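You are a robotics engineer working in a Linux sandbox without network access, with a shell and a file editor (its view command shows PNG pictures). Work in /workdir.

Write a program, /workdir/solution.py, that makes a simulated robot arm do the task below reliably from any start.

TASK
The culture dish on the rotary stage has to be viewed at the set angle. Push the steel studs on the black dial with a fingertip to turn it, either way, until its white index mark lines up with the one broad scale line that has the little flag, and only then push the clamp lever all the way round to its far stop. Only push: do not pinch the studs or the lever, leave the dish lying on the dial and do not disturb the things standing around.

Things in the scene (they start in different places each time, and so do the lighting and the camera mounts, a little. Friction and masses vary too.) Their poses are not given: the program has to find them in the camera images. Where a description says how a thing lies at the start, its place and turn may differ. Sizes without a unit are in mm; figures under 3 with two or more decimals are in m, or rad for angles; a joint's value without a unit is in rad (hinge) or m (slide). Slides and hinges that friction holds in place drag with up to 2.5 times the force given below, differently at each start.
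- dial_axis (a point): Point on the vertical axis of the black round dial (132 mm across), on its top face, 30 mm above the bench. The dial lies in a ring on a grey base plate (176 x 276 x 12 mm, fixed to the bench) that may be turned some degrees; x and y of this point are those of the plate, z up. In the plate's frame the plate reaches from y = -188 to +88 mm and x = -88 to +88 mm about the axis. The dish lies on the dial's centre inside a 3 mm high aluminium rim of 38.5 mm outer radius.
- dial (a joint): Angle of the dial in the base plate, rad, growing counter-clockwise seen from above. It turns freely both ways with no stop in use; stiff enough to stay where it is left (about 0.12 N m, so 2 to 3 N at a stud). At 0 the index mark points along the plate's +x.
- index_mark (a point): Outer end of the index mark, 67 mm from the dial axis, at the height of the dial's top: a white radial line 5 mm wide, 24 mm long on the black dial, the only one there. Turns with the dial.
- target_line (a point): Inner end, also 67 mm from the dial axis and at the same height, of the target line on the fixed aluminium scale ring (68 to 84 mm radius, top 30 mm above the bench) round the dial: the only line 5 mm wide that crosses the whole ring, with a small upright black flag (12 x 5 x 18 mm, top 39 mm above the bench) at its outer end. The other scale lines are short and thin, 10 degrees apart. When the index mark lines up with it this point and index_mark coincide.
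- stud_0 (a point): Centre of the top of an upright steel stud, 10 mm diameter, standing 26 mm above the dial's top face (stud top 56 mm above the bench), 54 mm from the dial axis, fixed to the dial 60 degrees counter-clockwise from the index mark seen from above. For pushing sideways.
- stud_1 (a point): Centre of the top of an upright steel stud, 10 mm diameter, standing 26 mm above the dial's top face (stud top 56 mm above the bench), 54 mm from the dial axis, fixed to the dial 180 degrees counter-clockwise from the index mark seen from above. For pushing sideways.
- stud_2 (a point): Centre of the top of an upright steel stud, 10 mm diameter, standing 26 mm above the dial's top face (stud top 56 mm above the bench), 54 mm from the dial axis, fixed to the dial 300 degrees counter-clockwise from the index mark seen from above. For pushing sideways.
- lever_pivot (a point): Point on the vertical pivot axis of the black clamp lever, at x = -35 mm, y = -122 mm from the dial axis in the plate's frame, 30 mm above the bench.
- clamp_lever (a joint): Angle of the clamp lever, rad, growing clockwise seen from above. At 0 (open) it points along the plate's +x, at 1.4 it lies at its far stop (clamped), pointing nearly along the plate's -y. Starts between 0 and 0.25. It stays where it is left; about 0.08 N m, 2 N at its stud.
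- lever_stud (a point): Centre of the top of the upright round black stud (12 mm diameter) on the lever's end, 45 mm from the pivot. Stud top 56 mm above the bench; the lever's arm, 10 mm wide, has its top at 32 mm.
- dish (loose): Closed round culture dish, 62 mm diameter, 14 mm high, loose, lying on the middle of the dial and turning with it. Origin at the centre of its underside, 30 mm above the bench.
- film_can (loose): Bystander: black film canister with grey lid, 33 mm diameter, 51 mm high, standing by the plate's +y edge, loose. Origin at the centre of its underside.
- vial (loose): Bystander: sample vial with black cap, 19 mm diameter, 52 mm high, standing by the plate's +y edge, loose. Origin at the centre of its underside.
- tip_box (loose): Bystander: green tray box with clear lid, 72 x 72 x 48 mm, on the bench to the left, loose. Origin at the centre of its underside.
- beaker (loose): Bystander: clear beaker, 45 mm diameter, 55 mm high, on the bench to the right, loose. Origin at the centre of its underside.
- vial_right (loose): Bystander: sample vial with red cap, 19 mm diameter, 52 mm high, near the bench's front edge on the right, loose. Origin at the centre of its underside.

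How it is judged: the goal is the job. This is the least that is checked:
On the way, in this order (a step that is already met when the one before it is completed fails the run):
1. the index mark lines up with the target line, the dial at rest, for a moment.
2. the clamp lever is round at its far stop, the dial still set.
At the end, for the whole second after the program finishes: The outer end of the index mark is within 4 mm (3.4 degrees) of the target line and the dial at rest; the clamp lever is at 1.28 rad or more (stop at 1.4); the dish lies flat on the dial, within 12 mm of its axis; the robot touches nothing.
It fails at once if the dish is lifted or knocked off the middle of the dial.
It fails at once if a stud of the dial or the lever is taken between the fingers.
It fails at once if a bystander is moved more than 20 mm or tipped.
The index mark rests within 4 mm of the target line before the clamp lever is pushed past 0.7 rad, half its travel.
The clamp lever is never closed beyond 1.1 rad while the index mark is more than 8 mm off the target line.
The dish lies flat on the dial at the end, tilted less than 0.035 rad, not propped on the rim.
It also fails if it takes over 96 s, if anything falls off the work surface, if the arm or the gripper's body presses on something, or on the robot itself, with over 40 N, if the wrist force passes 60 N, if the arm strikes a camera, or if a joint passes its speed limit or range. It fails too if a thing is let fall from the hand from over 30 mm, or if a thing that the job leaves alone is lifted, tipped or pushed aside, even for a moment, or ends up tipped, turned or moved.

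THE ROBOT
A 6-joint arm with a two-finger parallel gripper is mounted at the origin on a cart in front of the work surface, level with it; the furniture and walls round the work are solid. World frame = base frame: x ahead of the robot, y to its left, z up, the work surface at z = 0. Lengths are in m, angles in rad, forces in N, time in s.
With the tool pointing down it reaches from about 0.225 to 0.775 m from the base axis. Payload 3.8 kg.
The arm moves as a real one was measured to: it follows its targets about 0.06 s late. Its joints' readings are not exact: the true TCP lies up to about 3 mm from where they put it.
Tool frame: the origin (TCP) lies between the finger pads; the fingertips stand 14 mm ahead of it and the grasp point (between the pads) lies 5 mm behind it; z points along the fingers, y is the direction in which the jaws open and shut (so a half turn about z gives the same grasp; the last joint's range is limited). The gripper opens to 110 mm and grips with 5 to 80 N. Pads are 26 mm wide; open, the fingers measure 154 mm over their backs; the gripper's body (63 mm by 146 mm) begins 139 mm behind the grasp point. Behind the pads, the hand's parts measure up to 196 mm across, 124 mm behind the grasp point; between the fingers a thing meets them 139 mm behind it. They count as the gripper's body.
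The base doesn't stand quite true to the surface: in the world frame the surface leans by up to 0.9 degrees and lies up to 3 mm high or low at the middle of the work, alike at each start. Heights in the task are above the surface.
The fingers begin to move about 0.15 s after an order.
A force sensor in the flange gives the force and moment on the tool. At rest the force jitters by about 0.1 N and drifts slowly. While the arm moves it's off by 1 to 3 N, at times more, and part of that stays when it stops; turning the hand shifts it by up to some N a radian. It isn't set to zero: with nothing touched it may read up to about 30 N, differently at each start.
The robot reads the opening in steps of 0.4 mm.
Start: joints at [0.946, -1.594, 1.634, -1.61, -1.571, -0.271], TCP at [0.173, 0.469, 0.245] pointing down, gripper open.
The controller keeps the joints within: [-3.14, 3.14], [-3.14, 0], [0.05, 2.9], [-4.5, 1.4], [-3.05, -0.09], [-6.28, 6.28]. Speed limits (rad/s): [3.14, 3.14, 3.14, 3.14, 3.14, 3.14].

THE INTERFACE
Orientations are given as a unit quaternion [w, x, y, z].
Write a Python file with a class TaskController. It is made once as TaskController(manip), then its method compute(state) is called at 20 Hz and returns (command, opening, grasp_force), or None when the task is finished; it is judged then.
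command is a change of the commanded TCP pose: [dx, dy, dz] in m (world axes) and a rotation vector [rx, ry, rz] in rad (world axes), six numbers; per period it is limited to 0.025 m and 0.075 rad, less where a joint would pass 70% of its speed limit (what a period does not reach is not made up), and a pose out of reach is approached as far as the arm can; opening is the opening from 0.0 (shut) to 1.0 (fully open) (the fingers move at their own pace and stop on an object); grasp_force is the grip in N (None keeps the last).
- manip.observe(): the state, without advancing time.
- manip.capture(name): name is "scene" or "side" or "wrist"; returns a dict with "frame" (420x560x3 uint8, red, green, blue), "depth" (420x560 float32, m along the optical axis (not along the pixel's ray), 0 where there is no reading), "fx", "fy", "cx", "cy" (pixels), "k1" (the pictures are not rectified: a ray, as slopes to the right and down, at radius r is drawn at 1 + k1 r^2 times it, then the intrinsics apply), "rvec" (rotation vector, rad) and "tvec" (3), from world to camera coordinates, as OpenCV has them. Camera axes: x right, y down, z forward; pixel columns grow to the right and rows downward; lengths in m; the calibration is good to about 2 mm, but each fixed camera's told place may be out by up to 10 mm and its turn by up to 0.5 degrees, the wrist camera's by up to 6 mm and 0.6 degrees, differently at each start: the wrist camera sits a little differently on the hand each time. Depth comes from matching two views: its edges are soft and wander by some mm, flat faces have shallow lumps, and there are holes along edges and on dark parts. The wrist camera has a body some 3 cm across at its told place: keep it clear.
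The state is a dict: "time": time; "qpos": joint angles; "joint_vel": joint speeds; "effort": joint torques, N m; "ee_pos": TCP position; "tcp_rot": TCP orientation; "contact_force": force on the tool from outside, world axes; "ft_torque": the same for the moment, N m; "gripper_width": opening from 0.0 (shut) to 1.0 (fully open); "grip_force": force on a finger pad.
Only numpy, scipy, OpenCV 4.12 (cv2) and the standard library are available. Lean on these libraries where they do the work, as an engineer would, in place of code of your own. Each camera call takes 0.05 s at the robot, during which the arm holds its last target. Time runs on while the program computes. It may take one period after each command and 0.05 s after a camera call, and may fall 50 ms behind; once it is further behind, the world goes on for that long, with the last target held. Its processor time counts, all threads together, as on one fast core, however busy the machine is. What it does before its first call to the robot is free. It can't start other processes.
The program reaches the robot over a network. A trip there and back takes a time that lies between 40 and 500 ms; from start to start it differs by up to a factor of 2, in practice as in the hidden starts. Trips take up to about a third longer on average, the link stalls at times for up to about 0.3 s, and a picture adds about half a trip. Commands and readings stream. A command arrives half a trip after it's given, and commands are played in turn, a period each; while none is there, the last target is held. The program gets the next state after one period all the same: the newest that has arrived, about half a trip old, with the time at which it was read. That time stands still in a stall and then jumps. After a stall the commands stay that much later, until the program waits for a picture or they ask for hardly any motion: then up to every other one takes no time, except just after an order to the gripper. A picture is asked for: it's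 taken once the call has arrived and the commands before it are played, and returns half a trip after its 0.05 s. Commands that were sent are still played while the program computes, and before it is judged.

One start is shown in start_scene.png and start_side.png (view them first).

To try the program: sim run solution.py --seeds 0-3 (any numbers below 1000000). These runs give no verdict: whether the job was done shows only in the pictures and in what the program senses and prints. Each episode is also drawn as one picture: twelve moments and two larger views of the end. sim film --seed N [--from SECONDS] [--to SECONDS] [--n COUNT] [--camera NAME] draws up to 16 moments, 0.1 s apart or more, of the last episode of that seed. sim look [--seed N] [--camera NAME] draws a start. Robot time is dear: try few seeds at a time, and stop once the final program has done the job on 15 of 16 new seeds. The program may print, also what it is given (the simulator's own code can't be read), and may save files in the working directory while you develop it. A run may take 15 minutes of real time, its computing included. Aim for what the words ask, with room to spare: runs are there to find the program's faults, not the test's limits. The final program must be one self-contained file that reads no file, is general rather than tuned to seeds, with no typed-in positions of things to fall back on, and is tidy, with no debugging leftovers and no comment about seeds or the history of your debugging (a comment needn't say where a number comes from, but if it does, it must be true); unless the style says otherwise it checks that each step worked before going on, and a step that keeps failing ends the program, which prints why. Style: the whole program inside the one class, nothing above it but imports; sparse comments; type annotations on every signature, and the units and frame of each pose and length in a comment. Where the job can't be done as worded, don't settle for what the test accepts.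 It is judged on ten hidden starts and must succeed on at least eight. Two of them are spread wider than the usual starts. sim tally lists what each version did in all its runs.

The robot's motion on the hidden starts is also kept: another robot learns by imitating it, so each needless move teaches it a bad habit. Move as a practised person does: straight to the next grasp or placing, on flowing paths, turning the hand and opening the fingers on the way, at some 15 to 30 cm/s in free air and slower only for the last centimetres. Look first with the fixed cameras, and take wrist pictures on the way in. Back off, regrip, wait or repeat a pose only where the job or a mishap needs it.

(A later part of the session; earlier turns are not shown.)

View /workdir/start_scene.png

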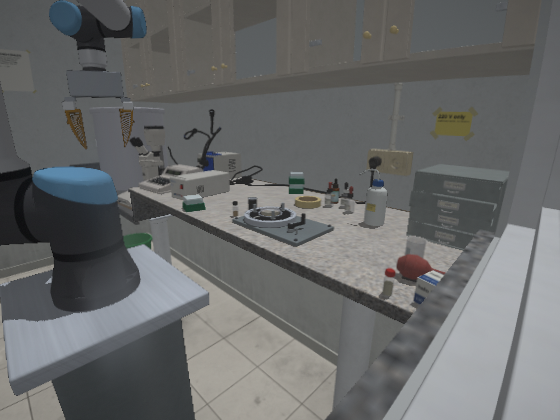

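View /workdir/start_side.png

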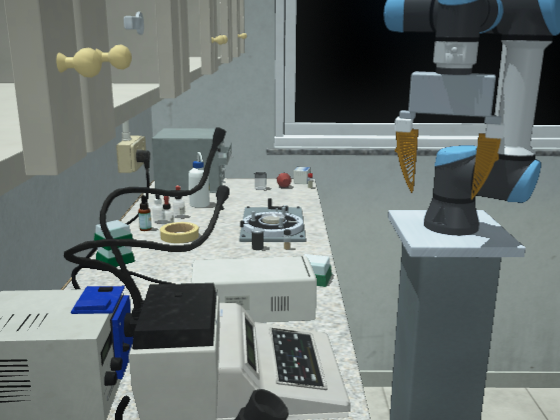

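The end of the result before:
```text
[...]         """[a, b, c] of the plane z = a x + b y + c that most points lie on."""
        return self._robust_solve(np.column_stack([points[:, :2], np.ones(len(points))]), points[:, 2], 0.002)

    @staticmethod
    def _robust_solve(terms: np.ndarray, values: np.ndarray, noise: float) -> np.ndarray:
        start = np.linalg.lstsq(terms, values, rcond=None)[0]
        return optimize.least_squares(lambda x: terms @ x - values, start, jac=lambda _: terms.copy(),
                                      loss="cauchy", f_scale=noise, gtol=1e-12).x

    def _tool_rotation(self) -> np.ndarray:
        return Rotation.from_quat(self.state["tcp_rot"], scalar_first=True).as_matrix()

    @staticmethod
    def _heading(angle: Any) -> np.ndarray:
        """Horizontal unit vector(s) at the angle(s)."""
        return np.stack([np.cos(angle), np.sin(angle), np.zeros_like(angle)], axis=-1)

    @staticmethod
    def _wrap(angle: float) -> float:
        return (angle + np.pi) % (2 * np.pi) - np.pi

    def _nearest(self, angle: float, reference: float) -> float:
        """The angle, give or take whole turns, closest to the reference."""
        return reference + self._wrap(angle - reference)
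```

```bash
cd /workdir; sed -i '/^    STUD_TOP = /d' solution.py; sim run solution.py --seeds 100-107
```

```text
seed 100: ran (10.96 s, 0.07 s of it while the program computed)
  peaks (forces smoothed over 0.04 s; joint_speed as a share of its limit): {'wrist_N': 8.57, 'joint_speed': 0.45}
  printed:
    Dial set to within 0.8 degrees, lever closed to 1.40 rad
seed 101: ran (10.5 s, 0.13 s of it while the program computed)
  peaks (forces smoothed over 0.04 s; joint_speed as a share of its limit): {'wrist_N': 9.01, 'joint_speed': 0.49}
  printed:
    Dial set to within 0.0 degrees, lever closed to 1.40 rad
seed 102: ran (10.42 s, 0.08 s of it while the program computed)
  peaks (forces smoothed over 0.04 s; joint_speed as a share of its limit): {'wrist_N': 7.16, 'joint_speed': 0.5}
  printed:
    Dial set to within 0.1 degrees, lever closed to 1.40 rad
seed 103: ran (11.01 s, 0.12 s of it while the program computed)
  peaks (forces smoothed over 0.04 s; joint_speed as a share of its limit): {'wrist_N': 17.86, 'joint_speed': 0.45}
  printed:
    Dial set to within 0.4 degrees, lever closed to 1.41 rad
seed 104: ran (11.11 s, 0.07 s of it while the program computed)
  peaks (forces smoothed over 0.04 s; joint_speed as a share of its limit): {'wrist_N': 5.59, 'joint_speed': 0.45}
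  printed:
    Dial set to within 0.1 degrees, lever closed to 1.40 rad
seed 105: ran (11.35 s, 0.13 s of it while the program computed)
  peaks (forces smoothed over 0.04 s; joint_speed as a share of its limit): {'wrist_N': 7.13, 'joint_speed': 0.51}
  printed:
    Dial set to within 0.4 degrees, lever closed to 1.40 rad
seed 106: ran (11.54 s, 0.15 s of it while the program computed)
  peaks (forces smoothed over 0.04 s; joint_speed as a share of its limit): {'wrist_N': 13.93, 'joint_speed': 0.44}
  printed:
    Dial set to within 1.0 degrees, lever closed to 1.41 rad
seed 107: ran (10.72 s, 0.08 s of it while the program computed)
  peaks (forces smoothed over 0.04 s; joint_speed as a share of its limit): {'wrist_N': 5.17, 'joint_speed': 0.44}
  printed:
    Dial set to within 0.5 degrees, lever closed to 1.39 rad
seed 100 drawn, picture: /workdir/pics/film_37_100.png
seed 101 drawn, picture: /workdir/pics/film_37_101.png
seed 102 drawn, picture: /workdir/pics/film_37_102.png
seed 103 drawn, picture: /workdir/pics/film_37_103.png
seed 104 drawn, picture: /workdir/pics/film_37_104.png
seed 105 drawn, picture: /workdir/pics/film_37_105.png
seed 106 drawn, picture: /workdir/pics/film_37_106.png
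seed 107 drawn, picture: /workdir/pics/film_37_107.png
8 run
```

```bash
cd /workdir; sim run solution.py --seeds 108-115 | grep -v drawn; python3 - <<'E'
import cv2,glob,numpy as np
ims=[cv2.imread(glob.glob('pics/film_*_%d.png'%s)[0]) for s in range(100,116)]
w=[cv2.resize(i[675:,:600],(480,360)) for i in ims]
cv2.imwrite('pics/a.png',np.vstack([np.hstack(w[k:k+4]) for k in range(0,16,4)]))
w=[cv2.resize(i[675+190:675+310,600+200:600+380],(480,320),interpolation=cv2.INTER_CUBIC) for i in ims]
cv2.imwrite('pics/b.png',np.vstack([np.hstack(w[k:k+4]) for k in range(0,16,4)]))
E
```

View /workdir/pics/a.png

View /workdir/pics/b.png

```text
seed 108: ran (12.29 s, 0.12 s of it while the program computed)
  peaks (forces smoothed over 0.04 s; joint_speed as a share of its limit): {'wrist_N': 12.51, 'joint_speed': 0.45}
  printed:
    Dial set to within 0.5 degrees, lever closed to 1.41 rad
seed 109: ran (12.59 s, 0.06 s of it while the program computed)
  peaks (forces smoothed over 0.04 s; joint_speed as a share of its limit): {'wrist_N': 5.09, 'joint_speed': 0.44}
  printed:
    Dial set to within 0.1 degrees, lever closed to 1.40 rad
seed 110: ran (10.35 s, 0.07 s of it while the program computed)
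  peaks (forces smoothed over 0.04 s; joint_speed as a share of its limit): {'wrist_N': 5.53, 'joint_speed': 0.46}
  printed:
    Dial set to within 1.4 degrees, lever closed to 1.40 rad
seed 111: ran (10.53 s, 0.14 s of it while the program computed)
  peaks (forces smoothed over 0.04 s; joint_speed as a share of its limit): {'wrist_N': 6.62, 'joint_speed': 0.44}
  printed:
    Dial set to within 1.2 degrees, lever closed to 1.38 rad
seed 112: ran (11.92 s, 0.15 s of it while the program computed)
  peaks (forces smoothed over 0.04 s; joint_speed as a share of its limit): {'wrist_N': 8.05, 'joint_speed': 0.45}
  printed:
    Dial set to within 0.0 degrees, lever closed to 1.40 rad
seed 113: ran (10.86 s, 0.07 s of it while the program computed)
  peaks (forces smoothed over 0.04 s; joint_speed as a share of its limit): {'wrist_N': 5.24, 'joint_speed': 0.46}
  printed:
    Dial set to within 0.0 degrees, lever closed to 1.41 rad
seed 114: ran (10.74 s, 0.13 s of it while the program computed)
  peaks (forces smoothed over 0.04 s; joint_speed as a share of its limit): {'wrist_N': 4.6, 'joint_speed': 0.47}
  printed:
    Dial set to within 1.1 degrees, lever closed to 1.40 rad
seed 115: ran (10.57 s, 0.07 s of it while the program computed)
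  peaks (forces smoothed over 0.04 s; joint_speed as a share of its limit): {'wrist_N': 6.95, 'joint_speed': 0.45}
  printed:
    Dial set to within 0.5 degrees, lever closed to 1.40 rad
8 run
```

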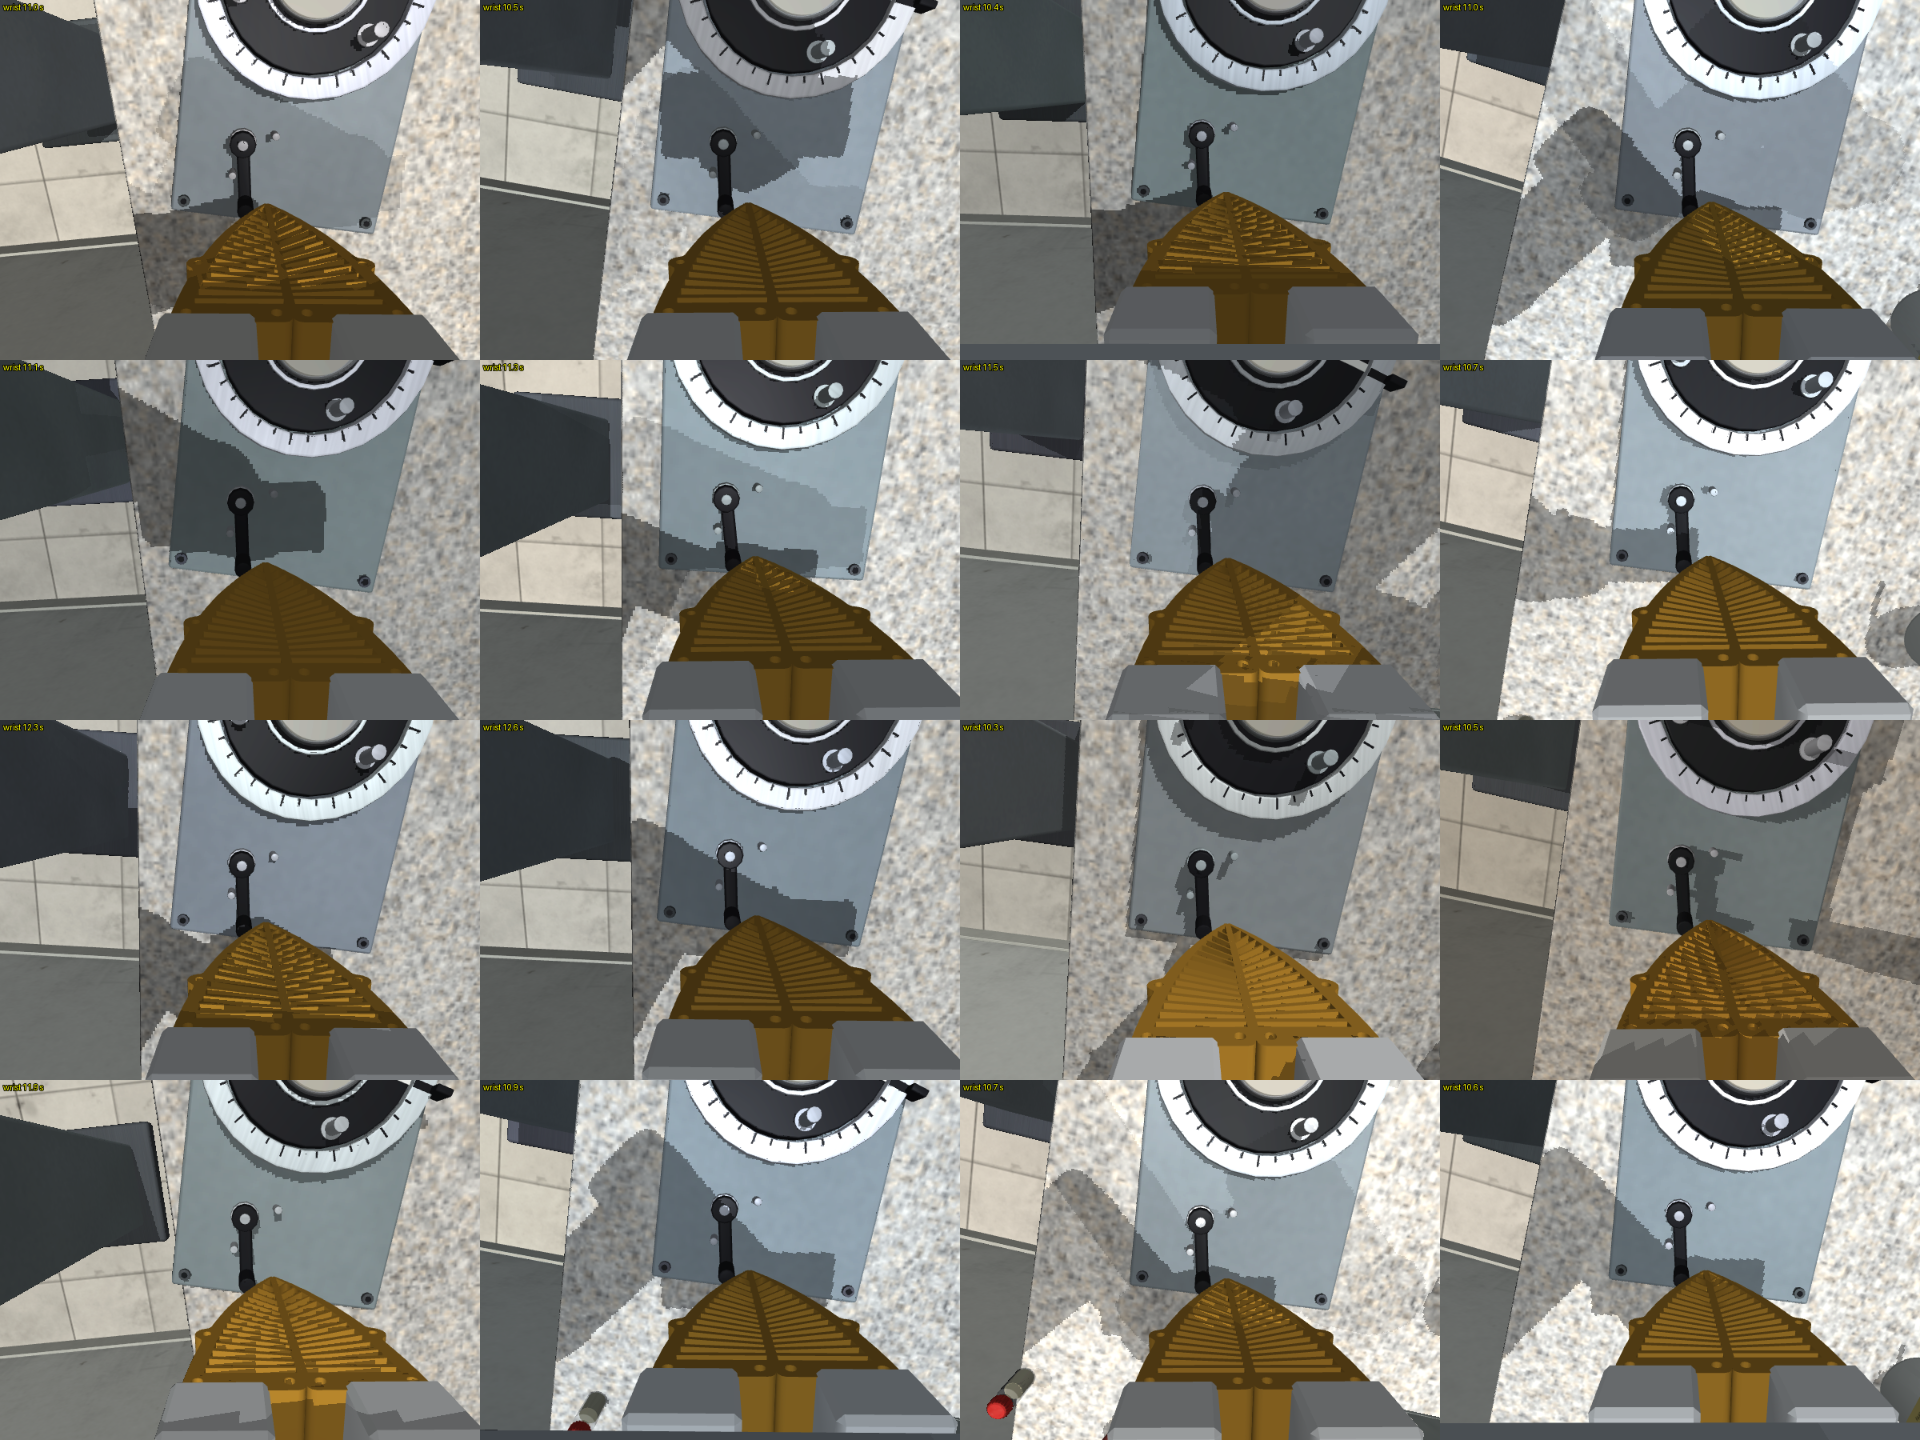

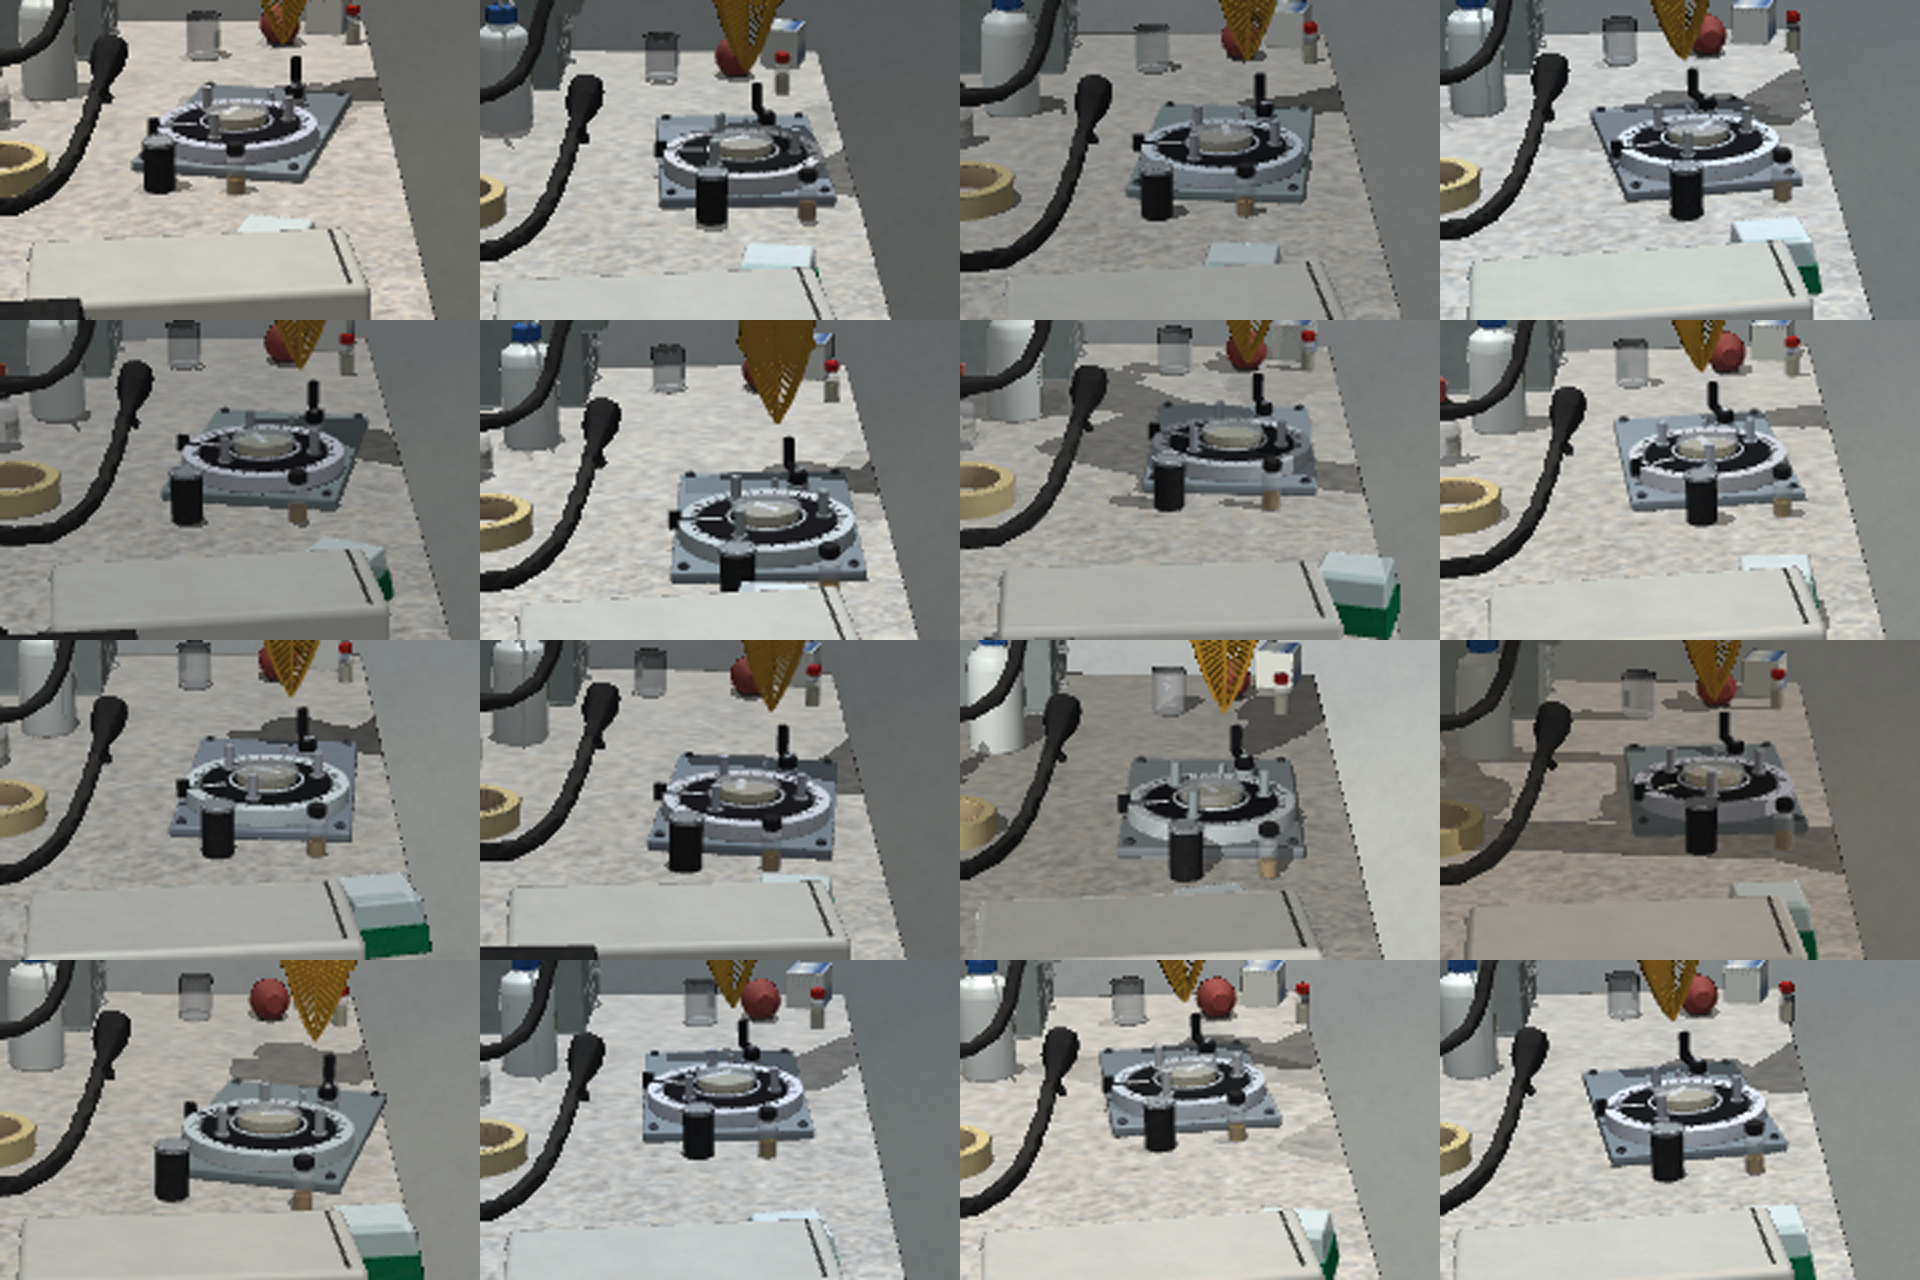

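```bash
cd /workdir; sim tally | tail -30
```

```text
versions 1-1: 6 runs
version 2, dev/cap1.py: 2 runs, on seeds 0-1; peak wrist force 4 N, highest fall 0 mm, largest shift of a thing to be left alone 0 mm
version 3, dev/trial.py: 2 runs, on seeds 0-1; peak wrist force 12 N, highest fall 0 mm, largest shift of a thing to be left alone 0 mm
version 4, dev/trial.py: 6 runs, on seeds 2-7; peak wrist force 18 N, highest fall 0 mm, largest shift of a thing to be left alone 0 mm
version 5, dev/trial.py: 6 runs, on seeds 4-6,8-10; peak wrist force 12 N, highest fall 0 mm, largest shift of a thing to be left alone 0 mm
version 6, dev/trial.py: 1 runs, on seeds 9; peak wrist force 3 N, highest fall 0 mm, largest shift of a thing to be left alone 0 mm
version 7, dev/trial.py: 1 runs, on seeds 9; peak wrist force 5 N, highest fall 0 mm, largest shift of a thing to be left alone 0 mm
version 8, dev/trial.py: 1 runs, on seeds 3; peak wrist force 13 N, highest fall 0 mm, largest shift of a thing to be left alone 0 mm
version 9, dev/trial.py: 1 runs, on seeds 7; peak wrist force 7 N, highest fall 0 mm, largest shift of a thing to be left alone 0 mm
version 10, dev/trial.py: 1 runs, on seeds 10; peak wrist force 5 N, highest fall 0 mm, largest shift of a thing to be left alone 0 mm
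version 11, dev/trial.py: 1 runs, on seeds 3; peak wrist force 13 N, highest fall 0 mm, largest shift of a thing to be left alone 0 mm
version 12, dev/trial.py: 1 runs, on seeds 10; peak wrist force 10 N, highest fall 0 mm, largest shift of a thing to be left alone 0 mm
version 13, solution.py as it stands: 16 runs, on seeds 100-115; peak wrist force 18 N, highest fall 0 mm, largest shift of a thing to be left alone 0 mm
```

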